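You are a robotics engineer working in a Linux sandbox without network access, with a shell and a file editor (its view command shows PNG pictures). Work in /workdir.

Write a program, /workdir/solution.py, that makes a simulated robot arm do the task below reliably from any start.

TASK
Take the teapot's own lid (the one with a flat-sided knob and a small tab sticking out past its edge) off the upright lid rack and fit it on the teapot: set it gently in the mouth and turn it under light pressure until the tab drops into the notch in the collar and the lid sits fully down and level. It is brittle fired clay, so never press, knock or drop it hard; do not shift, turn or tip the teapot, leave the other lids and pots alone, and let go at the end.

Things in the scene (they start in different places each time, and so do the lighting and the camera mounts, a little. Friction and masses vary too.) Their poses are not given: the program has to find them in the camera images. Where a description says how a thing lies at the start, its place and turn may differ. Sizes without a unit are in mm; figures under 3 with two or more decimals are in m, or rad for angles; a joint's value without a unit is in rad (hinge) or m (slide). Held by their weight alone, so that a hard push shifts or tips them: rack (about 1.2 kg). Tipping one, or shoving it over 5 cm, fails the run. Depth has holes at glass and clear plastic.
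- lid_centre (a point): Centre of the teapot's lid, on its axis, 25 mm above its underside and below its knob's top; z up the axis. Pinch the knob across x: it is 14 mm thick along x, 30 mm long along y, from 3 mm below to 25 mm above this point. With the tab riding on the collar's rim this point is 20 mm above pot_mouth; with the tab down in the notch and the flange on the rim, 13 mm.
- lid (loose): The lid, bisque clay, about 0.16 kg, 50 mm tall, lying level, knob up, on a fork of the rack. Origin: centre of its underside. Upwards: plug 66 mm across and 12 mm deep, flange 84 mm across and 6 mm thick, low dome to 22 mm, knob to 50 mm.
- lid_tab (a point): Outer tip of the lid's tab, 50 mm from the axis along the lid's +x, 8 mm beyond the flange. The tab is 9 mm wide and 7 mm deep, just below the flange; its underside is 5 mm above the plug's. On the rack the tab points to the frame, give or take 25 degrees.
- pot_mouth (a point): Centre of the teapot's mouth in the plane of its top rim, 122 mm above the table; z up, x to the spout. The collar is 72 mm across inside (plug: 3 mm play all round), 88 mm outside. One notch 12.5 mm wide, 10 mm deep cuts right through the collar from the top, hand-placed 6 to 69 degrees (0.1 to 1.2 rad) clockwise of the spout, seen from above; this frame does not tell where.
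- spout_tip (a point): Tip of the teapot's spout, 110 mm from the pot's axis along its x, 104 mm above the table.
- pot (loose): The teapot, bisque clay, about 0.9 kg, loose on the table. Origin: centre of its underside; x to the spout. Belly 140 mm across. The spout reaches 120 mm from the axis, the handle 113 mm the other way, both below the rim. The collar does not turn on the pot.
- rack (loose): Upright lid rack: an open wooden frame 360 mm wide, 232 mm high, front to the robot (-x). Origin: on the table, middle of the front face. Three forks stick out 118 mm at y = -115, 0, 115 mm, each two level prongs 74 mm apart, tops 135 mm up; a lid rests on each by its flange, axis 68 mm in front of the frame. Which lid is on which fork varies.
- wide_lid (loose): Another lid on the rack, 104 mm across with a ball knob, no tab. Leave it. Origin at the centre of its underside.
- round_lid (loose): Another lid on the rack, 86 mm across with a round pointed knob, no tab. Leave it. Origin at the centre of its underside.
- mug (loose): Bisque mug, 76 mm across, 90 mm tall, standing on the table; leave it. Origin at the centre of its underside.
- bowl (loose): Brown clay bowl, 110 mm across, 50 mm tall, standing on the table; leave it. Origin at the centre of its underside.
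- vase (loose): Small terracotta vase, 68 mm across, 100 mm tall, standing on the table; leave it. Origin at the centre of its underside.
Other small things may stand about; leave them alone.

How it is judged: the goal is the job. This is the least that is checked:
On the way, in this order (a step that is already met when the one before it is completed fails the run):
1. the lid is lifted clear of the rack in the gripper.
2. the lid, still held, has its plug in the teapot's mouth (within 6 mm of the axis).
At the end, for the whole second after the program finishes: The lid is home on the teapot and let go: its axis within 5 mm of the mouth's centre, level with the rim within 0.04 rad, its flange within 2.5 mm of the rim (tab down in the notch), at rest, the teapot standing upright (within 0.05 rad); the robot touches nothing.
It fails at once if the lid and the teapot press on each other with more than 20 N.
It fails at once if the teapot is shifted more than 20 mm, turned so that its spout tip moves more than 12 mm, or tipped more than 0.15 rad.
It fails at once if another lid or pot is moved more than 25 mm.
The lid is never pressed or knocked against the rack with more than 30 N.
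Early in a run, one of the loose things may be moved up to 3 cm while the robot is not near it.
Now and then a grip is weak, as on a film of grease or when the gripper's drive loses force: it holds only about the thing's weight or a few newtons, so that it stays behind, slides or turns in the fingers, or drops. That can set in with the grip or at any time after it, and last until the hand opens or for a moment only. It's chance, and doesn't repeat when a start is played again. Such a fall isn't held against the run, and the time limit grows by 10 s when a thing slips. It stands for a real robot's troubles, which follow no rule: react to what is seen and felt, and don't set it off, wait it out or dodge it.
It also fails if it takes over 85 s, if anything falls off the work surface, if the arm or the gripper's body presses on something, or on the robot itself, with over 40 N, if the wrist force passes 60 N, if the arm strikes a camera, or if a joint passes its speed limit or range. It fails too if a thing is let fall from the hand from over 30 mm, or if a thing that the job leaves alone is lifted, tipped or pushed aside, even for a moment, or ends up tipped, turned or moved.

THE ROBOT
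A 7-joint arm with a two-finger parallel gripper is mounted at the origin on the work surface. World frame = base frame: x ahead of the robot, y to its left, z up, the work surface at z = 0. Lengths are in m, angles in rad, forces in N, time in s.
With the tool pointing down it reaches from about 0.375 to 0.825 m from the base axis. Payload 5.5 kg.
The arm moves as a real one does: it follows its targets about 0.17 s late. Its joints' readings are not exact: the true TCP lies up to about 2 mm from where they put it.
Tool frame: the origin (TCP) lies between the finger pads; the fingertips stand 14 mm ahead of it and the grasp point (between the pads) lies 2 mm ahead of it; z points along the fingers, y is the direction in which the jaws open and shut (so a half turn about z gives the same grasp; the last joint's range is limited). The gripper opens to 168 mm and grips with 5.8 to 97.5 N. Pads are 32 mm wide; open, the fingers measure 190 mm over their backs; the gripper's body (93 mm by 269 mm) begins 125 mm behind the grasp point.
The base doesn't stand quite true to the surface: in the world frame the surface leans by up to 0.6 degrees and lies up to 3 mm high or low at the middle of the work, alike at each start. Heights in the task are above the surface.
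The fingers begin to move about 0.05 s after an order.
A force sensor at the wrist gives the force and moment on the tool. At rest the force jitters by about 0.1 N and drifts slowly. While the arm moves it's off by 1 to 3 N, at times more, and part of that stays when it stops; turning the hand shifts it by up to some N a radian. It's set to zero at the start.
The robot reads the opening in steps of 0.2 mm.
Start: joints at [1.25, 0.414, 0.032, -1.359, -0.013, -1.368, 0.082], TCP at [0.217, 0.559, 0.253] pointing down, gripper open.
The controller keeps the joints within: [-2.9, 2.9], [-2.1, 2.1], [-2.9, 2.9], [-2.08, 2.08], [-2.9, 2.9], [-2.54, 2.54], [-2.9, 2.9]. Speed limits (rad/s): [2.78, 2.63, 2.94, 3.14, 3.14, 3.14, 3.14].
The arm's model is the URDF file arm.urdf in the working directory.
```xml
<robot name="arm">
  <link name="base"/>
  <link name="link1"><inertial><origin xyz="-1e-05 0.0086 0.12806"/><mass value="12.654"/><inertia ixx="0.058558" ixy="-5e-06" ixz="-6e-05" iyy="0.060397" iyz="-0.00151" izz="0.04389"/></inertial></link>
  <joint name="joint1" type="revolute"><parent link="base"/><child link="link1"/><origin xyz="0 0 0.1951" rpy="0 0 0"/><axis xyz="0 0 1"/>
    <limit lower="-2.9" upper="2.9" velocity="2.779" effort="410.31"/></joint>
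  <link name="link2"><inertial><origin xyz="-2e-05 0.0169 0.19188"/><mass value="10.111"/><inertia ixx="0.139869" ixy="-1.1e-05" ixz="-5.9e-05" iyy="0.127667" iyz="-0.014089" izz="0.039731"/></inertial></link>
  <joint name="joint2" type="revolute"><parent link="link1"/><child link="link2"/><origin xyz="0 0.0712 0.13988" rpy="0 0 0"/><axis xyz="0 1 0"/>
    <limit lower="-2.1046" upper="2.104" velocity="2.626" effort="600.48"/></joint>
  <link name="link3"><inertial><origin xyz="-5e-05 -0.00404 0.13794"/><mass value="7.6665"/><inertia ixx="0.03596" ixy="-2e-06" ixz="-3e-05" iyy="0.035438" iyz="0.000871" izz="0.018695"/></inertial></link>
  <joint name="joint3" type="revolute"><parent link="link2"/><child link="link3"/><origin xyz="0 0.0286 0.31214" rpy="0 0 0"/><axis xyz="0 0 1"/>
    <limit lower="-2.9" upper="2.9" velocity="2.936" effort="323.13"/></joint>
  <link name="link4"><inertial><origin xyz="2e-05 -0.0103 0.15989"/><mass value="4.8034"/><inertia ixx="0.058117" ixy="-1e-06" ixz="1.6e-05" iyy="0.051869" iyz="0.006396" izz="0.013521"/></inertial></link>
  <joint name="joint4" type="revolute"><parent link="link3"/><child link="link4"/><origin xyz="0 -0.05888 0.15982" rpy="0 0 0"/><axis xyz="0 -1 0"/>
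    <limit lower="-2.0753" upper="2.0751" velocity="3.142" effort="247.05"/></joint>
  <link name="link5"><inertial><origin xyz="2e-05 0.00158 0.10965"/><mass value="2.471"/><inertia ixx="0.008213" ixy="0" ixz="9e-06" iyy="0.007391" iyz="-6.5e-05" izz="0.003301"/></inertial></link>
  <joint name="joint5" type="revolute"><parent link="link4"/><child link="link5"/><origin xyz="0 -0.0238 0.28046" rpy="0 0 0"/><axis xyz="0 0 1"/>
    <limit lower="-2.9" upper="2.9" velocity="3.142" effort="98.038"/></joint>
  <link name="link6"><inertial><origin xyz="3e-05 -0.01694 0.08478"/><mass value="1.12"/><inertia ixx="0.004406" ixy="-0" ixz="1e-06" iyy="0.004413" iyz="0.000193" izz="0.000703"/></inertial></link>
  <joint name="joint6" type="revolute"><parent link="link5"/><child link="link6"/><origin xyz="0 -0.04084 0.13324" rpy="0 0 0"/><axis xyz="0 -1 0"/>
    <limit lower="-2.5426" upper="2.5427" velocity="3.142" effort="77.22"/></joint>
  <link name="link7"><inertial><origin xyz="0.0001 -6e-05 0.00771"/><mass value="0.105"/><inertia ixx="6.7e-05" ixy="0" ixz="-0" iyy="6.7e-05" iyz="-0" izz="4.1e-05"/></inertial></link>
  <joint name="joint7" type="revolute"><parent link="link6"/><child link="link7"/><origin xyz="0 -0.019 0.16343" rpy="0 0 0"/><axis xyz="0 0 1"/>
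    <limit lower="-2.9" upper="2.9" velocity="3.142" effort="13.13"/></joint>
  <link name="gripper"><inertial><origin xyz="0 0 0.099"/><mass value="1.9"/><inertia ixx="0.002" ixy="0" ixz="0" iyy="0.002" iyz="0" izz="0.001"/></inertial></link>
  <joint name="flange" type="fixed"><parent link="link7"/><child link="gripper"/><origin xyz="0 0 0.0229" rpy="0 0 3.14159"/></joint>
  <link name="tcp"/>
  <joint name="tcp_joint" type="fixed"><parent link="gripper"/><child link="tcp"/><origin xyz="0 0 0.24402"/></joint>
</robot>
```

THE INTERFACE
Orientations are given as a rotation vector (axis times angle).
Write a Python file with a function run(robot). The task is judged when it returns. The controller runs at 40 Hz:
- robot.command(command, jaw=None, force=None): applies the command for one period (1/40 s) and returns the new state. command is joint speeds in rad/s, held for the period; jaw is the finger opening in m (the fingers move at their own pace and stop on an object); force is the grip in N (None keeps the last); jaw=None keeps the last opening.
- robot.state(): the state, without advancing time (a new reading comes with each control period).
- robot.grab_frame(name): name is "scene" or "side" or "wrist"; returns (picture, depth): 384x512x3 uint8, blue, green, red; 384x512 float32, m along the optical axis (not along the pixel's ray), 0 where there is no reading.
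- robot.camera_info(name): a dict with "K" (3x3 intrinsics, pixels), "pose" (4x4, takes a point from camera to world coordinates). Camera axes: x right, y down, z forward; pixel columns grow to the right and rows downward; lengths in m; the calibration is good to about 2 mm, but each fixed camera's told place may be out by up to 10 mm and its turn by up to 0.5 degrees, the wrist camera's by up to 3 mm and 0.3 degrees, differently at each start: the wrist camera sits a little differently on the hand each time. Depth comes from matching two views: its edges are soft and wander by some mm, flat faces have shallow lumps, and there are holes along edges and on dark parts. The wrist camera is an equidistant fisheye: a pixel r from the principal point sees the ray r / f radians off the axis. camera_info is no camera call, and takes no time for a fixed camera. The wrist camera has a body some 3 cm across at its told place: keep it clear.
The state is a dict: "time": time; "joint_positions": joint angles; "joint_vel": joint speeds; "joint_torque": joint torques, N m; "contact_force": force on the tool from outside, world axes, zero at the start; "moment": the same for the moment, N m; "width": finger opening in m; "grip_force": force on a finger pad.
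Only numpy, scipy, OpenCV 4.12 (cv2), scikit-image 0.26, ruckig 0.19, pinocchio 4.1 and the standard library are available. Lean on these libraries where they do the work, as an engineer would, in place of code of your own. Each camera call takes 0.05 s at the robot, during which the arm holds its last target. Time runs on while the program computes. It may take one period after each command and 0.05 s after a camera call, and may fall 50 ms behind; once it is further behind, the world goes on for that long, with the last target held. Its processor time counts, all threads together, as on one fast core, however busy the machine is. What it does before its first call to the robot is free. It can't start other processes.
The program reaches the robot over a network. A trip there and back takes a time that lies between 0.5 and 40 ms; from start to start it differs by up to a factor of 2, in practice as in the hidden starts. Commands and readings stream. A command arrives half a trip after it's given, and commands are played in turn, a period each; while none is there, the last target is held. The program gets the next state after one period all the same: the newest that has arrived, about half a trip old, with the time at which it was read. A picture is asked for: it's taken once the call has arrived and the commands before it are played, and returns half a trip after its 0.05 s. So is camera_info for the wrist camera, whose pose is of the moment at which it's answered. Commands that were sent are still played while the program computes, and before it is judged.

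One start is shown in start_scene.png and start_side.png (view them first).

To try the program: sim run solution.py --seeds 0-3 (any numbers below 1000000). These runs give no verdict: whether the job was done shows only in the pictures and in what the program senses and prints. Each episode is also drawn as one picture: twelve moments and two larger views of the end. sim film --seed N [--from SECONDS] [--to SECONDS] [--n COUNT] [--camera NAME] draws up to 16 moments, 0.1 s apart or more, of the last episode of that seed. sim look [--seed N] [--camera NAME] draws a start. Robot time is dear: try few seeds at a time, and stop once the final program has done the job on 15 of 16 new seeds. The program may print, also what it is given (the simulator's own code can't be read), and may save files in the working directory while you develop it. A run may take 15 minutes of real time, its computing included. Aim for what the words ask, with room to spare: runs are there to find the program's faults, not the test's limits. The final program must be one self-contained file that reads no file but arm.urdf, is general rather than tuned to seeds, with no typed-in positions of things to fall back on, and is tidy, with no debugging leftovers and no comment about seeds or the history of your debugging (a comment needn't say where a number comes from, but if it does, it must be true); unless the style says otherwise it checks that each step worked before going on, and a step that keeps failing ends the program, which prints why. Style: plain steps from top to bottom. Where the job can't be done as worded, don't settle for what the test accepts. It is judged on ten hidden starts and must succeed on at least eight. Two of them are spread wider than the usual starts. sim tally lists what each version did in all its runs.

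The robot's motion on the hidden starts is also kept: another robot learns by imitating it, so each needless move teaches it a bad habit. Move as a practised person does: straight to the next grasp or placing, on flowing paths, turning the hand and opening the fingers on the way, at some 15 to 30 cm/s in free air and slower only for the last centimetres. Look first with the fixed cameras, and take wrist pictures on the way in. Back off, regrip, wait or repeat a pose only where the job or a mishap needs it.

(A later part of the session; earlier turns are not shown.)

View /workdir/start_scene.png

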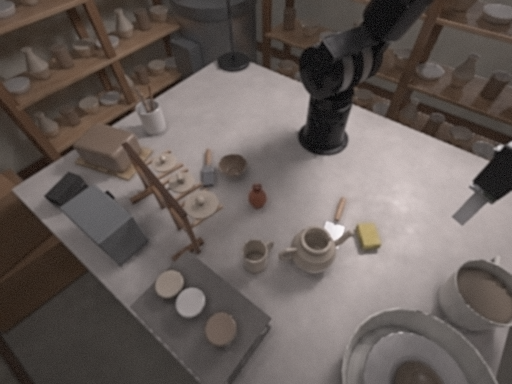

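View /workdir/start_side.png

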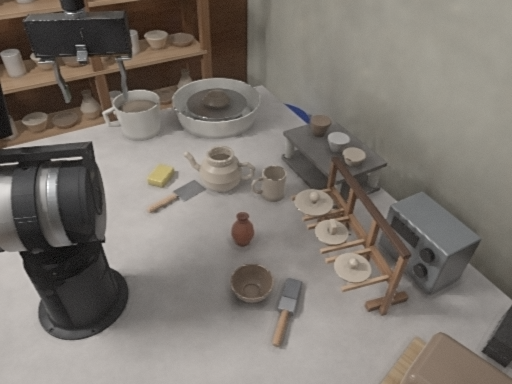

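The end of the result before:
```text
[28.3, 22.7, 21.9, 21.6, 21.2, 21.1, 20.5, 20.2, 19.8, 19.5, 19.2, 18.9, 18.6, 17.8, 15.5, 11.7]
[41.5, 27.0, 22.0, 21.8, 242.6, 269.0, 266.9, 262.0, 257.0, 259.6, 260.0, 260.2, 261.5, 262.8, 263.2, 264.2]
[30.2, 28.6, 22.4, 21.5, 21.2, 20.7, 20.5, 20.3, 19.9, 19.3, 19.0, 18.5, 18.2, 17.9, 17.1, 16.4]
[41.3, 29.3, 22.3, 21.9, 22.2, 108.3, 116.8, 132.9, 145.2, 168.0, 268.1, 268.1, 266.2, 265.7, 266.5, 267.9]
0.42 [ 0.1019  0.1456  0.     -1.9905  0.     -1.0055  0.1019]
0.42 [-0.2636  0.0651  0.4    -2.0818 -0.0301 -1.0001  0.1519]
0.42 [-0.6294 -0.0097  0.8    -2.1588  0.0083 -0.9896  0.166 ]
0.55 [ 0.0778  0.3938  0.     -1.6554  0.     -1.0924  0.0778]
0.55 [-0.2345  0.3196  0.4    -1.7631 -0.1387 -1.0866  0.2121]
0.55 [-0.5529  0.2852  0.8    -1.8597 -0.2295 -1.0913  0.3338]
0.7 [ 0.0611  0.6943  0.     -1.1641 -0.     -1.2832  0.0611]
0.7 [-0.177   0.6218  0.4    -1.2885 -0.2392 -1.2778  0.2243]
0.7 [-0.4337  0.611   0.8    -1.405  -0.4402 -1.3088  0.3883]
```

```bash
cd /workdir; cat > solution.py <<'E'
"""Take the teapot's lid off the rack and fit it on the teapot.

The fixed cameras find the rack and the teapot. The wrist camera finds the notch while passing
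over the teapot, then the lid. On the way down it sees the held lid and the teapot in one picture,
so that its mounting error cancels. The last millimetres and the turn are done by feel.

A hand pose is [x, y, z, yaw, roll, pitch]: yaw is the heading of the tool's x axis, roll and pitch
are leans from straight down about the tool's own axes. Units are m, rad, N and s.
"""
from collections import deque
from dataclasses import dataclass, replace

import cv2
import numpy as np
import pinocchio as pin
from ruckig import InputParameter, OutputParameter, Result, Ruckig, Synchronization
from scipy.optimize import least_squares

# Robot
DT = 0.025
LAG = 0.17
EXPOSURE = 0.05
WRIST_RANGE = 2.75              # usable turn of the hand either side of facing outwards
UP = np.array([0.0, 0.0, 1.0])

# Lid (heights above its underside)
PLUG_DEPTH = 0.012
TAB_UNDERSIDE = 0.005
TAB_DEPTH = 0.007
FLANGE_RADIUS = 0.042
FLANGE_TOP = 0.018
DOME = ([0.016, 0.038], [0.022, FLANGE_TOP])    # radii, heights
KNOB_TOP = 0.050
PINCH_HEIGHT = 0.041

# Teapot
RIM_HEIGHT = 0.122
RIM_RADIUS = 0.040
SHOULDER = ([0.025, 0.030, 0.035, 0.040, 0.045, 0.050, 0.055, 0.060, 0.065],        # below the rim
            [0.0485, 0.0528, 0.0574, 0.0602, 0.0620, 0.0637, 0.0654, 0.0668, 0.0678])  # radii
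NOTCH_FROM_SPOUT = (-1.2, -0.1)

# Rack
RACK_WIDTH = 0.360
RACK_HEIGHT = 0.232
FORK_SPACING = 0.115
FORK_REACH = 0.068

# Method
LOOK_HEIGHT = 0.30              # TCP heights: for looking about,
OVER_FRAME = 0.265              # with the fingers clear of the rack's frame,
OVER_LIDS = 0.25                # with the held lid clear of the other lids and pots,
LID_OVER_FRAME = 0.30           # and with the held lid clear of the frame
JAW_LOOK = 0.09
JAW_PICK = 0.04
GRIP = 12.0
POISE = 0.010                   # gap between plug and rim from which the lid is lowered by feel
PRESSURE = 2.5
CREEP = 0.003
TURN_RATE = 0.17
LEAD = 0.2                      # the tab is set down this far short of the notch
RUN_ON = 0.04                   # turn from the tab leaving the rim to the middle of the notch
TRIES = 4


class Failure(Exception):
    """The job cannot go on."""


class Mishap(Exception):
    """A step went wrong, but the lid can be looked for and taken afresh."""


@dataclass
class Lid:
    origin: np.ndarray          # centre of the underside
    normal: np.ndarray
    tab: float                  # heading of the tab


@dataclass
class Pot:
    mouth: np.ndarray
    axis: float                 # heading of the line through spout and handle
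    notch: float                # heading of the notch


@dataclass
class Rack:
    centre: np.ndarray          # middle of the front face, x and y
    yaw: float

    def fork(self, k):
        return self.centre - FORK_REACH * heading(self.yaw) + k * FORK_SPACING * heading(self.yaw + np.pi / 2)

    def clearance(self, start, end):
        """Least distance between a straight path and the frame, seen from above."""
        path = np.linspace(start[:2], end[:2], 50) - self.centre
        along = np.abs(path @ heading(self.yaw + np.pi / 2)) - RACK_WIDTH / 2
        return np.hypot(path @ heading(self.yaw), np.maximum(along, 0)).min()


@dataclass
class Hold:
    """How the lid sits in the hand."""
    offset: np.ndarray          # lid's origin in the tool frame
    pitch: float                # lean of the hand that levels the lid
    tab: float                  # tab's heading less the hand's yaw

    def hand_pose(self, origin, yaw):
        """The hand pose that holds the lid level with its origin at the given place."""
        return np.r_[origin - hand_rotation(yaw, 0, self.pitch) @ self.offset, yaw, 0, self.pitch]

    def lid_origin(self, tool):
        return tool[:3, :3] @ self.offset + tool[:3, 3]


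# ---------------------------------------------------------------- geometry

def wrap(angle, period=2 * np.pi):
    return (angle + period / 2) % period - period / 2


def heading(angle):
    return np.stack([np.cos(angle), np.sin(angle)], axis=-1)


def bearing(vector):
    return np.arctan2(vector[..., 1], vector[..., 0])


def distance(points, centre):
    """Distance seen from above."""
    return np.hypot(points[..., 0] - centre[0], points[..., 1] - centre[1])


def hand_rotation(yaw, roll=0.0, pitch=0.0):
    c, s = np.cos(yaw), np.sin(yaw)
    return np.array([[c, s, 0], [s, -c, 0], [0, 0, -1]]) @ pin.exp3(np.array([roll, pitch, 0.0]))


def axes_about(normal):
    """Columns x, y, z of the frame that is nearest the world's and has its z along the normal."""
    return pin.Quaternion.FromTwoVectors(UP, normal).matrix()


def wrist_turn(place, tab, side):
    """Turn of the hand from facing outwards that points the tab as asked (side: see Hold.tab)."""
    return wrap(tab - side - bearing(place))


def ring_kernel(inner, outer, cell):
    n = int(outer / cell)
    radius = np.hypot(*np.mgrid[-n:n + 1, -n:n + 1]) * cell
    kernel = ((radius >= inner) & (radius <= outer)).astype(np.float32)
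    return kernel / kernel.sum()


def ring_mean(grid, inner, outer, cell):
    return cv2.filter2D(grid, -1, ring_kernel(inner, outer, cell), borderType=cv2.BORDER_CONSTANT)


def height_map(points, corner, size, cell):
    """Highest point in each cell of a square seen from above; 0 where there is none."""
    n = int(size / cell)
    index = np.floor((points[:, :2] - corner) / cell).astype(int)
    inside = ((index >= 0) & (index < n)).all(axis=1)
    grid = np.zeros(n * n, np.float32)
    np.maximum.at(grid, index[inside] @ [n, 1], points[inside, 2].astype(np.float32))
    return grid.reshape(n, n)


# ---------------------------------------------------------------- arm

class Arm:
    """Moves the hand along smooth Cartesian paths, one control period at a time."""
    MOVING = [0, 1, 3, 4, 5, 6]     # joint 3 stays put, which keeps the elbow up

    def __init__(self, robot):
        self.model = pin.buildModelFromUrdf("arm.urdf")
        self.data = self.model.createData()
        self.tcp = self.model.getFrameId("tcp")
        self.robot = robot
        self.state = robot.state()
        self.q = np.array(self.state["joint_positions"])
        self.jaw = None
        self.planner, self.plan, self.output = Ruckig(6, DT), InputParameter(6), OutputParameter(6)
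        self.plan.synchronization = Synchronization.Phase
        self.plan.max_acceleration = [0.7, 0.7, 0.7, 4.0, 2.0, 2.0]
        self.plan.max_jerk = [5.0, 5.0, 5.0, 25.0, 15.0, 15.0]
        tool = self.tool
        self.plan.current_position = [*tool[:3, 3], bearing(tool[:2, 0]), 0.0, 0.0]
        self.aim(self.pose)

    def forward(self, q):
        pin.framesForwardKinematics(self.model, self.data, q)
        return self.data.oMf[self.tcp].homogeneous.copy()

    @property
    def pose(self):
        """The hand pose last commanded."""
        return np.array(self.plan.current_position)

    @property
    def tool(self):
        """The tool frame as measured."""
        return self.forward(np.asarray(self.state["joint_positions"]))

    @property
    def position(self):
        return self.tool[:3, 3]

    @property
    def yaw(self):
        return self.pose[3] + wrap(bearing(self.tool[:2, 0]) - self.pose[3])

    @property
    def force(self):
        return np.asarray(self.state["contact_force"])

    def _send(self, pose):
        q, rotation = self.q.copy(), hand_rotation(*pose[3:])
        for _ in range(2):
            tool = self.forward(q)
            error = np.r_[pose[:3] - tool[:3, 3], pin.log3(rotation @ tool[:3, :3].T)]
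            jacobian = pin.computeFrameJacobian(self.model, self.data, q, self.tcp, pin.LOCAL_WORLD_ALIGNED)
            q[self.MOVING] += np.linalg.solve(jacobian[:, self.MOVING], error)
        q = np.clip(q, self.model.lowerPositionLimit + 0.02, self.model.upperPositionLimit - 0.02)
        speeds = (q - self.q) / DT
        speeds /= max(1.0, np.max(np.abs(speeds) / (0.8 * self.model.velocityLimit)))
        self.q = self.q + speeds * DT
        self.state = self.robot.command(speeds, self.jaw, GRIP)

    def aim(self, target, speed=0.28):
        """Head for a new pose, keeping the present motion smooth."""
        way = np.abs(np.asarray(target)[:3] - self.pose[:3]) + 1e-9
        self.plan.target_position = list(target)
        self.plan.max_velocity = [speed * way.max() / np.linalg.norm(way)] * 3 + [1.9, 0.6, 0.6]

    def step(self):
        """One period along the path; True once its end has been commanded."""
        result = self.planner.update(self.plan, self.output)
        self.output.pass_to_input(self.plan)
        self._send(self.pose)
        return result == Result.Finished

    def run(self, until=lambda: False, watch=lambda: None):
        """Go on until the condition holds (True), or else until the hand has come to rest (False)."""
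        rest = 0.0
        while not until():
            if rest > LAG + 0.1:
                return False
            rest = rest + DT if self.step() else 0.0
            watch()
        return True

    def go(self, target, blend, speed=0.28, watch=lambda: None):
        """Head for a pose and return a little short of it, so that the next move rounds the corner."""
        def near():
            left = np.asarray(target) - self.pose
            return np.linalg.norm(left[:3]) < blend and abs(left[3]) < 0.01 + 10 * blend
        self.aim(target, speed)
        self.run(near, watch)

    def follow(self, pose):
        """Command a pose directly, for small motions under force control."""
        self.plan.current_position = list(pose)
        self.plan.current_velocity = self.plan.current_acceleration = [0.0] * 6
        self.plan.target_position = list(pose)
        self._send(self.pose)

    def brake(self):
        velocity = np.array(self.plan.current_velocity)
        self.aim(self.pose + 0.25 * velocity)


# ---------------------------------------------------------------- fixed cameras

def fixed_cloud(robot, name):
    """Points over the work area, with z as the height above the table."""
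    _, depth = robot.grab_frame(name)
    info = robot.camera_info(name)
    K, pose = np.asarray(info["K"]), np.asarray(info["pose"])
    v, u = np.nonzero(depth > 0)
    z = depth[v, u]
    points = np.c_[(u - K[0, 2]) / K[0, 0] * z, (v - K[1, 2]) / K[1, 1] * z, z] @ pose[:3, :3].T + pose[:3, 3]
    reach = distance(points, (0, 0))
    points = points[(points[:, 0] > 0) & (reach > 0.25) & (reach < 1.0) & (np.abs(points[:, 2] - 0.12) < 0.16)]
    sample = points[::20]
    design, plane = np.c_[sample[:, :2], np.ones(len(sample))], np.zeros(3)
    for tolerance in (0.025, 0.012, 0.006, 0.004):
        table = np.abs(sample[:, 2] - design @ plane) < tolerance
        plane = np.linalg.lstsq(design[table], sample[table, 2], rcond=None)[0]
    points[:, 2] -= points[:, :2] @ plane[:2] + plane[2]
    return points


def find_rack(points):
    """The rack, by its top bar: a thin straight line of the right length and height."""
    high = points[np.abs(points[:, 2] - (RACK_HEIGHT - 0.004)) < 0.016]
    cell, best = 0.008, (0.0, None, None)
    length = int(RACK_WIDTH / cell)
    for yaw in np.radians(np.arange(-84, 85, 2)):
        axes = np.array([heading(yaw), heading(yaw + np.pi / 2)])
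        filled = np.sign(height_map(np.c_[high[:, :2] @ axes.T, high[:, 2]], -1.0, 2.0, cell))
        score = 1.5 * cv2.blur(filled, (length, 3)) - cv2.blur(filled, (length, 9))
        if score.max() > best[0]:
            index = np.array(np.unravel_index(score.argmax(), score.shape))
            best = score.max(), yaw, ((index + 0.5) * cell - 1.0) @ axes
    score, yaw, centre = best
    if score < 0.3:
        raise Failure("the rack is not to be seen")
    bar = high[:, :2] - centre
    bar = bar[(np.abs(bar @ heading(yaw)) < 0.016) & (np.linalg.norm(bar, axis=1) < 0.22)] + centre
    middle = bar.mean(axis=0)
    along = np.linalg.svd(bar - middle, full_matrices=False)[2][0]
    yaw = wrap(bearing(along) + np.pi / 2, np.pi)
    middle += along * np.percentile((bar - middle) @ along, [1, 99]).mean()
    return Rack(middle - 0.008 * heading(yaw), yaw)


def find_pot(points):
    """The teapot's mouth, roughly: a hollow ring at the rim's height over a wider shoulder."""
    cell, corner = 0.004, np.array([0.0, -0.7])

    def share(low, high, inner, outer):
        layer = points[(points[:, 2] > low) & (points[:, 2] < high)]
        return ring_mean(np.sign(height_map(layer, corner, 1.4, cell)), inner, outer, cell)

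    score = (share(0.108, 0.13, 0.034, 0.048) + share(0.06, 0.105, 0.052, 0.07)
             - share(0.108, 0.28, 0.0, 0.025) - 2 * share(0.112, 0.28, 0.056, 0.08))
    if score.max() < 0.7:
        raise Failure("the teapot is not to be seen")
    index = np.array(np.unravel_index(score.argmax(), score.shape))
    return np.r_[corner + (index + 0.5) * cell, RIM_HEIGHT]


# ---------------------------------------------------------------- wrist camera

class WristCamera:
    ROWS = 285                  # the gripper's body fills the rest of the picture

    def __init__(self, robot, arm):
        self.robot, self.arm = robot, arm
        info = robot.camera_info("wrist")
        self.K = np.asarray(info["K"])
        self.mount = np.linalg.inv(arm.tool) @ np.asarray(info["pose"])
        v, u = np.mgrid[:self.ROWS, :512]
        x, y = (u - self.K[0, 2]) / self.K[0, 0], (v - self.K[1, 2]) / self.K[1, 1]
        angle = np.hypot(x, y) + 1e-9
        stretch = np.tan(angle) / angle
        self.rays = np.dstack([x * stretch, y * stretch, np.ones_like(x)]).astype(np.float32)

    def look(self):
        before = self.robot.state()
        _, depth = self.robot.grab_frame("wrist")
        after = self.arm.state = self.robot.state()
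        # The picture shows the start of the camera call, which lies between these two readings.
        share = 1 - EXPOSURE / max(after["time"] - before["time"], EXPOSURE)
        q = (1 - share) * np.asarray(before["joint_positions"]) + share * np.asarray(after["joint_positions"])
        return View(self, depth[:self.ROWS], self.arm.forward(q))


class View:
    """One wrist picture as points in the world, without the hand itself."""

    def __init__(self, camera, depth, tool):
        self.K, self.tool, self.pose = camera.K, tool, tool @ camera.mount
        local = camera.rays * depth[..., None]
        self.image = cv2.transform(local, self.pose[:3])
        ahead = cv2.transform(local, camera.mount[2:3])
        seen = depth > 0
        hand = seen & (ahead < 0.010) & (np.abs(cv2.transform(local, camera.mount[0:1])) < 0.06)
        self.hand = cv2.dilate(hand.astype(np.uint8), np.ones((9, 9), np.uint8)) > 0
        self.valid = seen & ~self.hand
        self.points = self.image[self.valid]

    def near(self, centre, radius):
        return self.points[distance(self.points, centre.astype(np.float32)) < radius].astype(float)

    def towards(self, places):
        """What is seen in the direction of each place (NaN for nothing), and whether the hand hides it."""
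        local = (places - self.pose[:3, 3]) @ self.pose[:3, :3]
        off_axis = np.hypot(local[..., 0], local[..., 1]) + 1e-9
        scale = np.arctan2(off_axis, local[..., 2]) / off_axis
        u = np.rint(self.K[0, 2] + self.K[0, 0] * scale * local[..., 0]).astype(int)
        v = np.rint(self.K[1, 2] + self.K[1, 1] * scale * local[..., 1]).astype(int)
        rows, columns = self.valid.shape
        outside = (u < 0) & (u >= columns) | (v < 0) | (v >= rows)
        u, v = np.clip(u, 0, columns - 1), np.clip(v, 0, rows - 1)
        return np.where((self.valid[v, u] & ~outside)[..., None], self.image[v, u], np.nan), self.hand[v, u] | outside


def fit_pot(view, guess, below=np.inf):
    """The centre of the teapot's mouth from its rim and shoulder, or None. Higher points are left out."""
    points = view.near(guess, 0.115)
    points = points[(points[:, 2] > guess[2] - 0.062) & (points[:, 2] < min(guess[2] + 0.008, below))]
    points = points[::1 + len(points) // 1500]
    depths, radii = SHOULDER
    slant = 1 / np.hypot(1, np.gradient(radii, depths))

    def shoulder_error(mouth, points):
        drop = mouth[2] - points[:, 2]
        return (distance(points, mouth) - np.interp(drop, depths, radii)) * np.interp(drop, depths, slant)

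    def misfit(mouth, shoulder, rim):
        return np.r_[shoulder_error(mouth, shoulder), rim[:, 2] - mouth[2], 0.3 * (distance(rim, mouth) - RIM_RADIUS)]

    sparse = points[guess[2] - points[:, 2] > 0.028][::4]
    steps = np.arange(-0.042, 0.043, 0.006)
    mouth = max((guess + [dx, dy, 0] for dx in steps for dy in steps),
                key=lambda mouth: np.sum(np.abs(shoulder_error(mouth, sparse)) < 0.004))
    for tolerance in (0.008, 0.004, 0.0025):
        drop = mouth[2] - points[:, 2]
        shoulder = points[(drop > 0.027) & (np.abs(shoulder_error(mouth, points)) < tolerance)]
        rim = points[(np.abs(drop) < tolerance) & (np.abs(distance(points, mouth) - RIM_RADIUS) < tolerance + 0.001)]
        if len(shoulder) < 100:
            return None
        mouth = least_squares(misfit, mouth, args=(shoulder, rim), loss="soft_l1", f_scale=0.001, max_nfev=6).x
    sectors = np.histogram(bearing(shoulder - mouth), 24, (-np.pi, np.pi))[0]
    return mouth if np.sum(sectors > 3) >= 7 else None


def fit_pot_axis(view, mouth, expected=None):
    """Heading of the line through spout and handle (either way along it), or None."""
    points = view.near(mouth, 0.112) - mouth
    points = points[(distance(points, (0, 0)) > 0.076) & (points[:, 2] > -0.05) & (points[:, 2] < -0.004)]
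    angles = bearing(points)
    trials = np.arange(0, np.pi, 0.03) if expected is None else expected + np.arange(-0.5, 0.5, 0.03)
    votes = (np.abs(wrap(angles - trials[:, None], np.pi)) < 0.1) @ (points[:, 2] + 0.055)
    axis = trials[votes.argmax()]
    for _ in range(2):
        off = wrap(angles - axis, np.pi)
        off = off[np.abs(off) < 0.16]
        if len(off) < 60:
            return None
        axis += off.mean()
    return axis


def measure_pot(view, guess):
    """The open teapot with its notch, or None."""
    mouth = fit_pot(view, guess)
    axis = None if mouth is None else fit_pot_axis(view, mouth)
    if axis is None:
        return None
    rim = view.near(mouth, RIM_RADIUS + 0.003) - mouth
    rim = rim[(distance(rim, (0, 0)) > RIM_RADIUS - 0.003) & (np.abs(rim[:, 2] + 0.005) < 0.011)]
    angles, low = bearing(rim), rim[:, 2] < -0.005
    span = np.arange(NOTCH_FROM_SPOUT[0] - 0.1, NOTCH_FROM_SPOUT[1] + 0.1, 0.02)
    trials = axis + np.r_[span, span + np.pi]
    window = np.abs(wrap(angles - trials[:, None])) < 0.12
    share = (window & low).sum(axis=1) / (window.sum(axis=1) + 5)
    if share.max() < 0.5:
        return None
    notch = trials[share.argmax()]
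    for _ in range(2):
        off = wrap(angles[low] - notch)
        notch += off[np.abs(off) < 0.2].mean()
    return Pot(mouth, axis, notch)


def fit_lid(view, guess):
    """The lid's pose from its dome and its outline, or None. The tab's heading is kept as guessed."""
    points = view.near(guess.origin, 0.06)
    origin, normal = guess.origin, guess.normal
    spokes = heading(np.arange(0, 2 * np.pi, np.pi / 48))
    radii = np.arange(0.030, 0.054, 0.0005)
    fan = np.dstack([spokes[:, None] * radii[:, None], np.full((len(spokes), len(radii)), FLANGE_TOP)])
    for tolerance in (0.010, 0.004, 0.002):
        axes = axes_about(normal)
        local = (points - origin) @ axes
        radius = distance(local, (0, 0))
        error = local[:, 2] - np.interp(radius, *DOME)
        dome = (radius > 0.019) & (radius < 0.038) & (np.abs(error) < tolerance)
        if dome.sum() < 200:
            return None
        a, b, c = np.linalg.lstsq(np.c_[local[dome, :2], np.ones(dome.sum())], error[dome], rcond=None)[0]
        origin = origin + c * normal
        normal = axes @ [-a, -b, 1] / np.linalg.norm([a, b, 1])

        # Walk outwards along spokes to where the depth falls away from the flange.
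        axes = axes_about(normal)
        seen, hidden = view.towards(origin + fan @ axes.T)
        height = (seen - origin) @ normal - FLANGE_TOP
        on, off = np.abs(height) < 0.0035, height < -0.0035
        first_off = off.argmax(axis=1)
        before = np.arange(len(radii)) < first_off[:, None]
        last_on = np.where(on & before, np.arange(len(radii)), -1).max(axis=1)
        hidden = (hidden & before & (np.arange(len(radii)) > last_on[:, None])).any(axis=1)
        clear = (last_on >= 0) & (first_off - last_on < 8) & ~hidden
        if clear.sum() < 24:
            return None
        edge = (radii[first_off] + radii[last_on])[clear] / 2 - FLANGE_RADIUS
        shift = least_squares(lambda shift: spokes[clear] @ shift - edge, [0.0, 0.0],
                              loss="soft_l1", f_scale=0.001, max_nfev=6).x
        origin = origin + axes[:, :2] @ shift
    if np.median(np.abs(spokes[clear] @ shift - edge)) > 0.002:
        return None
    return Lid(origin, normal, guess.tab)


def tab_evidence(view, lid, tab):
    """Share of the tab's place that is seen filled, from 0 to 1; one half when it is hidden."""
    angles, radii = np.meshgrid(tab + np.arange(-0.16, 0.17, 0.04), [0.045, 0.046, 0.047, 0.048])
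    local = np.dstack([heading(angles) * radii[..., None], np.full(angles.shape, PLUG_DEPTH)])
    seen, hidden = view.towards(lid.origin + local @ axes_about(lid.normal).T)
    filled = np.abs((seen - lid.origin) @ lid.normal - PLUG_DEPTH) < 0.005
    return 0.5 if hidden.mean() > 0.4 else min(1.0, 2.5 * filled.mean())


def find_lid(view, centre, radius, expected_tab):
    """The lid with the flat-sided knob, lying knob up within the radius of a place, or None."""
    cell, corner = 0.0025, centre[:2] - radius - 0.04
    heights = height_map(view.points, corner, 2 * radius + 0.08, cell)
    filled = (heights > 0).astype(np.float32)
    cover = ring_mean(filled, 0.021, 0.034, cell)
    level = ring_mean(heights, 0.021, 0.034, cell) / np.maximum(cover, 0.01)
    scatter = ring_mean(heights ** 2, 0.021, 0.034, cell) / np.maximum(cover, 0.01) - level ** 2
    knobs = (cover > 0.4) & (scatter < 0.011 ** 2) & (np.abs(heights - level - 0.030) < 0.007)
    _, labels, stats, centroids = cv2.connectedComponentsWithStats(knobs.astype(np.uint8))
    for label in 1 + np.argsort(-stats[1:, cv2.CC_STAT_AREA])[:6]:
        place = corner + (centroids[label, ::-1] + 0.5) * cell
        around = view.near(place, 0.036)
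        floor = np.median(level[labels == label])
        skirt = around[(distance(around, place) > 0.021) & (np.abs(around[:, 2] - floor) < 0.018)]
        if len(skirt) < 100:
            continue
        normal = np.linalg.svd(skirt - skirt.mean(axis=0), full_matrices=False)[2][2]
        normal *= np.sign(normal[2])
        axes = axes_about(normal)
        local = (around - skirt.mean(axis=0)) @ axes
        top = local[(local[:, 2] > 0.022) & (local[:, 2] < 0.04) & (distance(around, place) < 0.025)]
        if len(top) < 40:
            continue
        top = top[top[:, 2] > np.percentile(top[:, 2], 80) - 0.004]
        middle = top.mean(axis=0)
        _, spread, directions = np.linalg.svd(top[:, :2] - middle[:2], full_matrices=False)
        length, width = spread * np.sqrt(12 / len(top))
        if not (0.023 < length < 0.038 and width < 0.6 * length):
            continue
        tab = expected_tab + wrap(bearing(directions[1]) - expected_tab, np.pi)
        lid = fit_lid(view, Lid(skirt.mean(axis=0) + axes @ middle - KNOB_TOP * normal, normal, tab))
        if lid is not None:
            if tab_evidence(view, lid, tab + np.pi) > tab_evidence(view, lid, tab) + 0.4:
                lid.tab += np.pi
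            return lid
    return None


def measure_hold(view, hold):
    """How the lid sits in the hand now, or None if it is not there."""
    rotation, tcp = view.tool[:3, :3], view.tool[:3, 3]
    normal = rotation @ [np.sin(hold.pitch), 0, -np.cos(hold.pitch)]
    origin = hold.lid_origin(view.tool)
    local = (view.near(origin, 0.036) - origin) @ normal - FLANGE_TOP
    local = local[np.abs(local + 0.008) < 0.02]
    lid = fit_lid(view, Lid(origin + np.median(local) * normal, normal, 0.0)) if len(local) > 200 else None
    if lid is None:
        return None
    lean = lid.normal @ rotation
    return Hold((lid.origin - tcp) @ rotation, np.arctan2(lean[0], -lean[2]), hold.tab)


def height_over_seat(origin, pot):
    return origin[2] - (pot.mouth[2] - PLUG_DEPTH)


# ---------------------------------------------------------------- steps

def choose_grasp(arm, lid, pot):
    """Of the two ways to pinch the knob, the one with the least turning that the wrist can finish.

    Returns the hand's yaw and the tab's heading relative to it."""
    def cost(side):
        pick, place = wrist_turn(lid.origin, lid.tab, side), wrist_turn(pot.mouth, pot.notch, side)
        now = arm.pose[3] - bearing(arm.pose[:2])
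        strain = max(abs(pick) + 0.1 - WRIST_RANGE, 0) + max(abs(place) + 0.2 - WRIST_RANGE, 0)
        return abs(pick - now) + abs(place - pick) + 100 * strain

    side = min((-np.pi / 2, np.pi / 2), key=cost)
    turn = np.clip(wrist_turn(lid.origin, lid.tab, side), -WRIST_RANGE, WRIST_RANGE)
    return bearing(lid.origin) + turn, side


def camera_over(camera, place, yaw):
    """The hand pose at looking height that has a place in full view, clear of the fingers."""
    offset = hand_rotation(yaw) @ (camera.mount[:3, 3] + [0.01, 0, 0])
    return np.r_[place[:2] - offset[:2], LOOK_HEIGHT, yaw, 0, 0]


def pass_over_pot(arm, camera, mouth, rack):
    """Fly over the teapot towards the rack and measure its mouth and notch in passing."""
    arm.jaw = JAW_LOOK
    over = camera_over(camera, mouth, arm.pose[3])
    arm.go(over, blend=0.06)
    arm.aim(np.r_[rack.fork(0), over[2:]])
    onwards = rack.fork(0) - over[:2]
    arm.run(lambda: (arm.position[:2] - over[:2]) @ onwards > -0.02 * np.linalg.norm(onwards))
    for _ in range(TRIES):
        view = camera.look()
        pot = measure_pot(view, mouth)
        if pot is not None:
            return pot
        seen = fit_pot(view, mouth)
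        mouth = mouth if seen is None else seen
        arm.aim(camera_over(camera, mouth, over[3]) - [0, 0, 0.03, 0, 0, 0])
        arm.run()
    raise Failure("the notch in the teapot's collar is not to be seen")


def pass_over_rack(arm, camera, rack, pot):
    """Fly along the forks, nearest first, until the teapot's lid comes into view."""
    forks = sorted((rack.fork(k) for k in (-1, 0, 1)), key=lambda fork: distance(fork, arm.position))
    yaw, _ = choose_grasp(arm, Lid(rack.fork(0), UP, rack.yaw), pot)
    for fork in forks:
        arm.aim(np.r_[fork, LOOK_HEIGHT, yaw, 0, 0])
        arm.run(lambda: distance(arm.position, fork) < 0.07)
        lid = find_lid(camera.look(), rack.fork(0), 0.2, rack.yaw)
        if lid is not None:
            return lid
    return search_for_lid(arm, camera, forks[::-1], rack.yaw)


def search_for_lid(arm, camera, places, expected_tab):
    """Look carefully at one place after another."""
    arm.jaw = JAW_PICK
    if arm.pose[2] < OVER_FRAME:
        arm.go(np.r_[arm.pose[:2], LOOK_HEIGHT, arm.pose[3], 0, 0], blend=LOOK_HEIGHT - OVER_FRAME)
    arm.jaw = JAW_LOOK
    for place in places:
        turn = np.clip(arm.pose[3] - bearing(place), -2.4, 2.4)
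        arm.aim(camera_over(camera, place, bearing(place) + turn))
        arm.run()
        lid = find_lid(camera.look(), place, 0.25, expected_tab)
        if lid is not None:
            return lid
    raise Failure("the lid is not to be seen lying knob up")


def pinch_pose(lid, yaw, above=0.0):
    lean = lid.normal @ hand_rotation(yaw) if lid.normal[2] < np.cos(0.05) else np.zeros(3)
    return np.r_[lid.origin + (PINCH_HEIGHT + above) * lid.normal, yaw, lean[1], -lean[0]]


def pinch_knob(arm, camera, lid, pot):
    """Come down over the knob, correcting the aim on the way, and close on it."""
    yaw, side = choose_grasp(arm, lid, pot)
    arm.jaw = JAW_PICK
    if distance(arm.pose, lid.origin) > 0.02 or abs(arm.pose[3] - yaw) > 0.2:
        above = pinch_pose(lid, yaw, 0.06)
        above[2] = max(above[2], OVER_FRAME)
        arm.go(above, blend=0.025)
    arm.aim(pinch_pose(lid, yaw), speed=0.17)
    arm.run(lambda: arm.position[2] < lid.origin[2] + PINCH_HEIGHT + 0.07)
    lid = find_lid(camera.look(), lid.origin, 0.05, lid.tab) or lid
    turn = yaw + wrap(lid.tab - side - yaw, np.pi) - bearing(lid.origin)
    target = pinch_pose(lid, bearing(lid.origin) + np.clip(turn, -WRIST_RANGE, WRIST_RANGE))
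    free = arm.force

    def guard():
        if np.linalg.norm(arm.force - free) > 8.0:
            arm.follow(np.r_[arm.position + 0.002 * UP, arm.pose[3:]])
            raise Mishap("the fingers met something on the way to the knob")

    arm.aim(target, speed=0.12)
    if not arm.run(lambda: np.linalg.norm(arm.position - target[:3]) < 0.0035, guard):
        raise Failure("the lid is out of reach")
    arm.jaw = 0.0
    widths = deque(maxlen=4)
    for _ in range(40):
        arm.step()
        widths.append(arm.state["width"])
        if widths[0] < JAW_PICK - 0.01 and np.ptp(widths) < 0.0003:
            break
    if not 0.011 < widths[-1] < 0.017:
        raise Mishap("the fingers did not close on the knob's flats")
    return lid, Hold(np.array([0, 0, PINCH_HEIGHT]), 0.0, lid.tab - arm.pose[3] - wrap(lid.tab - arm.pose[3] - side, np.pi))


def check_grip(arm):
    if arm.state["width"] < 0.009:
        arm.brake()
        raise Mishap("the lid slipped out of the fingers")


def lift(arm, camera, lid, hold, rack, pot):
    """Raise the lid to carrying height; put it back if it does not come along with the hand."""
    start = arm.pose
    height = OVER_LIDS if rack.clearance(start, pot.mouth) > 0.058 else LID_OVER_FRAME
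    top = np.r_[start[:2], height, start[3], 0, 0]
    arm.aim(top, speed=0.2)
    arm.run(lambda: arm.position[2] > start[2] + 0.016, lambda: check_grip(arm))
    seen = measure_hold(camera.look(), hold)
    if seen is None or seen.offset[2] > hold.offset[2] + 0.005:
        slid = 0.02 if seen is None else seen.offset[2] - hold.offset[2]
        arm.aim(start + [0, 0, slid + 0.002, 0, 0, 0], speed=0.08)
        arm.run()
        raise Mishap("the lid slid in the fingers as it was lifted")
    arm.go(top, blend=0.04, speed=0.25, watch=lambda: check_grip(arm))
    return seen, height


def bring_over_mouth(arm, camera, hold, pot, height):
    """Carry the lid to just above the mouth, with the tab a little short of the notch."""
    def notch_yaw():
        return bearing(pot.mouth) + wrist_turn(pot.mouth, pot.notch, hold.tab)

    def poised():
        limits = bearing(pot.mouth) + np.array([-WRIST_RANGE, WRIST_RANGE])
        return hold.hand_pose(pot.mouth + POISE * UP, np.clip(notch_yaw() - way * LEAD, *limits))

    def gap():
        return hold.lid_origin(arm.tool)[2] - pot.mouth[2]

    def watch():
        check_grip(arm)

    way = np.sign(notch_yaw() - arm.pose[3])
    if abs(notch_yaw() - way * LEAD - bearing(pot.mouth)) > WRIST_RANGE:
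        way = -way
    above = poised()
    above[2] = height
    arm.go(above, blend=0.035, watch=watch)
    for look_at in (0.065, POISE + 0.008, 0.0, 0.0):
        arm.aim(poised(), speed=0.15)
        arm.run(lambda: gap() < look_at, watch)
        view = camera.look()
        expected = poised()
        hold = measure_hold(view, hold)
        if hold is None:
            arm.brake()
            raise Mishap("the lid is not seen in the fingers")
        mouth = fit_pot(view, pot.mouth, below=hold.lid_origin(view.tool)[2] - 0.004)
        if mouth is None:
            continue
        axis = fit_pot_axis(view, mouth, pot.axis)
        turned = 0.0 if axis is None or abs(axis - pot.axis) < 0.05 else axis - pot.axis
        pot = Pot(mouth, pot.axis + turned, pot.notch + turned)
        if look_at < 0.03 and distance(poised(), expected) < 0.004:
            arm.aim(poised(), speed=0.1)
            arm.run(lambda: distance(arm.pose, poised()) < 0.0005 and abs(arm.pose[3] - poised()[3]) < 0.005, watch)
            return hold, pot, way
    raise Failure("the teapot's mouth cannot be made out under the lid")


class Feel:
    """Lowers and turns the held lid about the teapot's axis, by the force at the wrist."""

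    def __init__(self, arm, hold, pot):
        self.arm, self.hold, self.pot = arm, hold, pot
        self.yaw = arm.pose[3]
        self.z = arm.pose[2] + (hand_rotation(*arm.pose[3:]) @ hold.offset)[2]
        self.free = self._reading()

    def _reading(self):
        return np.array([self.arm.force[2], self.arm.state["moment"][2]])

    def _move(self, rise=0.0, turn=0.0):
        self.z += rise
        self.yaw += turn
        self.arm.follow(self.hold.hand_pose(np.r_[self.pot.mouth[:2], self.z], self.yaw))
        check_grip(self.arm)

    @property
    def load(self):
        """Upward force and moment about the vertical, over what is felt in free air."""
        return self._reading() - self.free

    @property
    def height(self):
        return height_over_seat(self.hold.lid_origin(self.arm.tool), self.pot)

    def lower(self, expected):
        """Sink, slowing towards the expected height, until the lid bears on something. Returns its height."""
        recent = deque(maxlen=10)
        while self.height > -0.004:
            gap = self.height - expected
            speed = np.clip((gap - 0.001) / 0.4, CREEP, 0.012)
            self._move(rise=-speed * DT)
            recent.append(self._reading())
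            if self.load[0] > (2.5 if gap > 0.0035 else 0.9):
                height = self.height
                self._move(rise=speed * LAG)
                return height
            if gap > 0.0025 and len(recent) == recent.maxlen:
                self.free = np.median(list(recent)[:-3], axis=0)
        return self.height

    def turn(self, way, end):
        """Turn under light pressure until the tab leaves the rim (True) or the yaw reaches the end (False)."""
        start, light = self.yaw, 0
        while way * (end - self.yaw) > 0:
            push, twist = self.load
            light = light + 1 if push < 0.5 else 0
            if light >= 2:
                self._move(turn=self.arm.yaw + way * RUN_ON - self.yaw if self.yaw != start else 0.0)
                return True
            if -way * twist > 0.06 + 0.02 * push:       # the tab is already down and against the notch's far side
                self._move(turn=self.arm.yaw - way * RUN_ON - self.yaw)
                return True
            self._move(rise=np.clip(0.0002 * (push - PRESSURE), -0.0005, 0.002) * DT, turn=way * TURN_RATE * DT)
        return False


def set_and_turn(arm, hold, pot, way):
    """Set the lid in the mouth and turn it until the tab is down. Returns the lid's height over its seat."""
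    feel = Feel(arm, hold, pot)
    notch = feel.yaw + wrap(pot.notch - hold.tab - feel.yaw)
    riding = height = feel.lower(TAB_DEPTH)
    if abs(height - TAB_DEPTH) > 0.0025:
        return height
    limits = bearing(pot.mouth) + np.array([-WRIST_RANGE, WRIST_RANGE])
    for way, overshoot in ((way, 0.3), (-way, 0.5)):
        end = np.clip(notch + way * overshoot, *limits)
        for _ in range(6):
            if not feel.turn(way, end):
                break
            height = feel.lower(0.0 if abs(feel.yaw - notch) < 0.1 else riding - TAB_DEPTH)
            if height < riding - 0.003:
                return height
    return height


def fit_lid_on_pot(arm, camera, hold, pot, height):
    """Get the plug into the mouth and the tab into the notch, as far as this grip allows."""
    for _ in range(TRIES):
        hold, pot, way = bring_over_mouth(arm, camera, hold, pot, height)
        if set_and_turn(arm, hold, pot, way) < TAB_DEPTH + 0.0025:
            return pot
        print("the plug met the rim: lifting it to look again")
        height = arm.pose[2] + 0.08
    raise Failure("the plug does not go into the mouth")


def let_go(arm):
    arm.jaw = JAW_PICK
    for _ in range(20):
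        arm.step()
        if arm.state["width"] > 0.026:
            return
    raise Failure("the fingers do not open")


def withdraw_and_look(arm, camera, pot):
    """Rise off the lid. Returns the lid as then seen, if it is, and whether it is home."""
    arm.aim(np.r_[arm.pose[:2], arm.pose[2] + 0.08, arm.pose[3], 0, 0], speed=0.2)
    arm.run()
    view = camera.look()
    lid = find_lid(view, pot.mouth, 0.05, pot.notch)
    mouth = fit_pot(view, pot.mouth, below=pot.mouth[2] - 0.02)
    if lid is None:
        return None, False
    pot = pot if mouth is None else replace(pot, mouth=np.r_[mouth[:2], (mouth[2] + pot.mouth[2]) / 2])
    height, tilt, off = height_over_seat(lid.origin, pot), np.arccos(lid.normal[2]), distance(lid.origin, pot.mouth)
    print(f"lid {1000 * height:.1f} mm above its seat, tilted {tilt:.3f} rad, {1000 * off:.1f} mm off centre")
    return lid, height < 0.0025 and tilt < 0.04 and off < 0.006


def do_job(robot):
    arm = Arm(robot)
    camera = WristCamera(robot, arm)
    points = np.vstack([fixed_cloud(robot, name) for name in ("scene", "side")])
    points = points[distance(points, arm.position) > 0.12]
    rack, mouth = find_rack(points), find_pot(points)

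    pot = pass_over_pot(arm, camera, mouth, rack)
    lid = pass_over_rack(arm, camera, rack, pot)
    for _ in range(TRIES):
        picked_at, tab = lid.origin, lid.tab
        try:
            lid, hold = pinch_knob(arm, camera, lid, pot)
            hold, height = lift(arm, camera, lid, hold, rack, pot)
            pot = fit_lid_on_pot(arm, camera, hold, pot, height)
            let_go(arm)
            lid, home = withdraw_and_look(arm, camera, pot)
            if home:
                return
            print("the lid is not home: taking it afresh")
        except Mishap as mishap:
            print(f"{mishap}: taking it afresh")
            lid = None
            let_go(arm)
        if lid is None:
            lid = search_for_lid(arm, camera, [arm.position, pot.mouth, picked_at], tab)
    raise Failure(f"the lid is not home after {TRIES} tries")


def run(robot):
    try:
        do_job(robot)
        print("done: the lid is home")
    except Failure as failure:
        print(f"stopped: {failure}")
E
sed -i 's/outside = (u < 0) & (u >= columns)/outside = (u < 0) | (u >= columns)/' solution.py
cat > t9.py <<'E'
import pickle,glob,time,types
from solution import *
import solution as S
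np.set_printoptions(precision=4,suppress=True,linewidth=160)
class R:
    def __init__(s,D):s.D=D
    def grab_frame(s,n):return s.D[n][0]
    def camera_info(s,n):return s.D[n][1]
    def state(s):return s.D['state']
cv2.setNumThreads(1)
def tm(f,*a,**k):
    t=time.process_time();r=f(*a,**k);print('   ',f.__name__,'%.0fms'%(1000*(time.process_time()-t)),r);return r
for fn in sorted(glob.glob('data/cap*')):
    r=R(pickle.load(open(fn,'rb')));P=np.vstack([fixed_cloud(r,n) for n in('scene','side')]);tm(find_rack,P);tm(find_pot,P)
arm=Arm(r);cam=WristCamera(r,arm)
for fn in sorted(glob.glob('data/ex2*')):
    pics,log,rk,ry,pot=pickle.load(open(fn,'rb'));g=np.r_[pot+0.01,0.122];rack=Rack(rk,ry)
    hold=Hold(np.array([0,0,0.041]),0,0)
    for tag,(im,d),T,K,C,s in pics:
        t=time.process_time();v=View(cam,d[:285],T);print(tag,'%.0fms'%(1000*(time.process_time()-t)))
        if tag=='pot':p=tm(measure_pot,v,g)
        if tag in('rack','hover'):l=tm(find_lid,v,rack.fork(0),0.2,ry);print(l and [tab_evidence(v,l,l.tab+k*np.pi) for k in(0,1)])
        if tag in('grip','lift','ap','touch','home'):h=tm(measure_hold,v,hold)
        if tag in('ap','touch','home'):m=tm(fit_pot,v,g,below=h.lid_origin(T)[2]-0.004);tm(fit_pot_axis,v,m,p.axis);print('    gap',h.lid_origin(T)-m+[0,0,0.012])
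        if tag=='end':l=tm(find_lid,v,p.mouth,0.05,p.notch);m=tm(fit_pot,v,g,below=0.1)
E
OMP_NUM_THREADS=1 python3 t9.py
```

```text
    find_rack 92ms Rack(centre=array([ 0.5484, -0.2927]), yaw=np.float64(-0.7071365204507671))
    find_pot 154ms [0.574 0.178 0.122]
    find_rack 88ms Rack(centre=array([ 0.5954, -0.1292]), yaw=np.float64(0.422794353981395))
    find_pot 174ms [0.578 0.29  0.122]
    find_rack 75ms Rack(centre=array([ 0.5958, -0.1786]), yaw=np.float64(-0.3103735769628644))
    find_pot 171ms [0.482 0.302 0.122]
    find_rack 60ms Rack(centre=array([ 0.6275, -0.2087]), yaw=np.float64(-0.2964578269427314))
    find_pot 154ms [0.562 0.222 0.122]
pot 16ms
    measure_pot 40ms Pot(mouth=array([0.4883, 0.3017, 0.1268]), axis=np.float64(2.5592092344705577), notch=np.float64(4.631350980239417))
rack 11ms
    find_lid 66ms None
None
hover 5ms
    find_lid 50ms Lid(origin=array([ 0.5383, -0.1578,  0.1287]), normal=array([0.0065, 0.0008, 1.    ]), tab=np.float64(-0.19257363102222758))
[np.float64(0.41666666666666663), np.float64(0.0)]
pre 4ms
grip 4ms
    measure_hold 14ms Hold(offset=array([-0.0019,  0.0013,  0.0415]), pitch=np.float64(-0.005287956905212404), tab=0)
lift 5ms
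    measure_hold 12ms Hold(offset=array([-0.0031,  0.001 ,  0.0415]), pitch=np.float64(-0.012394247603464512), tab=0)
ap 5ms
    measure_hold 13ms Hold(offset=array([-0.0029,  0.0006,  0.0415]), pitch=np.float64(-0.00872239953127129), tab=0)
    fit_pot 17ms [0.4878 0.3019 0.1264]
    fit_pot_axis 2ms 2.562252569655639
    gap [-0.0019 -0.0017  0.1455]
ap 5ms
    measure_hold 13ms Hold(offset=array([-0.0027,  0.0009,  0.0416]), pitch=np.float64(-0.008885166900014941), tab=0)
    fit_pot 17ms [0.4875 0.3013 0.1265]
    fit_pot_axis 2ms 2.570542185140683
    gap [-0.0004 -0.0013  0.0922]
ap 4ms
    measure_hold 13ms Hold(offset=array([-0.0027,  0.0011,  0.0416]), pitch=np.float64(-0.008498546874014207), tab=0)
    fit_pot 18ms [0.4877 0.3012 0.1264]
    fit_pot_axis 2ms 2.5682580766710723
    gap [-0.0008 -0.0012  0.062 ]
ap 4ms
    measure_hold 13ms Hold(offset=array([-0.0022,  0.001 ,  0.0416]), pitch=np.float64(-0.00609187804075143), tab=0)
    fit_pot 25ms [0.4877 0.301  0.1263]
    fit_pot_axis 2ms 2.568464887283029
    gap [-0.0005 -0.0008  0.037 ]
touch 4ms
    measure_hold 12ms Hold(offset=array([-0.002 ,  0.0015,  0.041 ]), pitch=np.float64(-0.0021387523691848193), tab=0)
    fit_pot 19ms [0.4878 0.3005 0.1261]
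    fit_pot_axis 3ms 2.571561595056758
    gap [-0.0001 -0.001   0.0073]
home 4ms
    measure_hold 13ms Hold(offset=array([-0.0015,  0.0014,  0.0403]), pitch=np.float64(-7.650483484221345e-05), tab=0)
    fit_pot 17ms [0.4874 0.3007 0.1261]
    fit_pot_axis 3ms 2.5646392059773655
    gap [ 0.0005 -0.0007  0.0003]
end 4ms
    find_lid 30ms Lid(origin=array([0.4881, 0.3004, 0.1147]), normal=array([ 0.0072, -0.0019,  1.    ]), tab=np.float64(4.636295231916901))
    fit_pot 19ms [0.4873 0.3013 0.1263]
pot 6ms
    measure_pot 38ms Pot(mouth=array([0.5594, 0.2234, 0.1237]), axis=np.float64(2.7546909939450983), notch=np.float64(5.213074168643887))
rack 4ms
    find_lid 58ms Lid(origin=array([ 0.5284, -0.2973,  0.1265]), normal=array([0.0198, 0.006 , 0.9998]), tab=np.float64(-0.37554439848679944))
[0.5, 0.5]
hover 6ms
    find_lid 64ms Lid(origin=array([ 0.5249, -0.2973,  0.1261]), normal=array([0.0041, 0.0028, 1.    ]), tab=np.float64(-0.36975675005750275))
[np.float64(0.763888888888889), 0.5]
pre 7ms
grip 6ms
    measure_hold 15ms Hold(offset=array([-0.0016, -0.0019,  0.041 ]), pitch=np.float64(-0.002279928255856825), tab=0)
lift 4ms
    measure_hold 20ms Hold(offset=array([-0.0022, -0.0018,  0.0409]), pitch=np.float64(-0.0068491987751779304), tab=0)
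ap 6ms
    measure_hold 14ms Hold(offset=array([-0.0026, -0.0019,  0.041 ]), pitch=np.float64(-0.00846600626107567), tab=0)
    fit_pot 18ms [0.5599 0.2238 0.1231]
    fit_pot_axis 2ms 2.755201312383448
    gap [-0.0031 -0.0024  0.1491]
ap 4ms
    measure_hold 12ms Hold(offset=array([-0.0025, -0.0018,  0.041 ]), pitch=np.float64(-0.00669402125562132), tab=0)
    fit_pot 17ms [0.5595 0.2239 0.1236]
    fit_pot_axis 2ms 2.7586375472019578
    gap [-0.0022 -0.0009  0.0926]
ap 4ms
    measure_hold 12ms Hold(offset=array([-0.002 , -0.0018,  0.041 ]), pitch=np.float64(-0.00370382028207945), tab=0)
    fit_pot 18ms [0.5597 0.2239 0.1238]
    fit_pot_axis 3ms 2.754347526413153
    gap [-0.0021 -0.0005  0.062 ]
ap 4ms
    measure_hold 13ms Hold(offset=array([-0.002 , -0.0016,  0.041 ]), pitch=np.float64(-0.0013716754994957318), tab=0)
    fit_pot 18ms [0.5596 0.2236 0.1239]
    fit_pot_axis 3ms 2.7571367687630834
    gap [-0.002  -0.0003  0.0368]
touch 4ms
    measure_hold 12ms Hold(offset=array([-0.0014, -0.0014,  0.0409]), pitch=np.float64(0.0010529636233409746), tab=0)
    fit_pot 17ms [0.56   0.2234 0.1237]
    fit_pot_axis 3ms 2.762480451197283
    gap [-0.0016 -0.0001  0.0072]
home 4ms
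    measure_hold 13ms Hold(offset=array([-0.0006, -0.001 ,  0.0409]), pitch=np.float64(0.006126499674887537), tab=0)
    fit_pot 17ms [0.5599 0.2236 0.1238]
    fit_pot_axis 3ms 2.7643306777065213
    gap [-0.0003 -0.      0.0004]
end 4ms
    find_lid 31ms Lid(origin=array([0.5595, 0.224 , 0.1122]), normal=array([ 0.0094, -0.0007,  1.    ]), tab=np.float64(5.21905528058796))
    fit_pot 18ms [0.5598 0.2239 0.1238]
```

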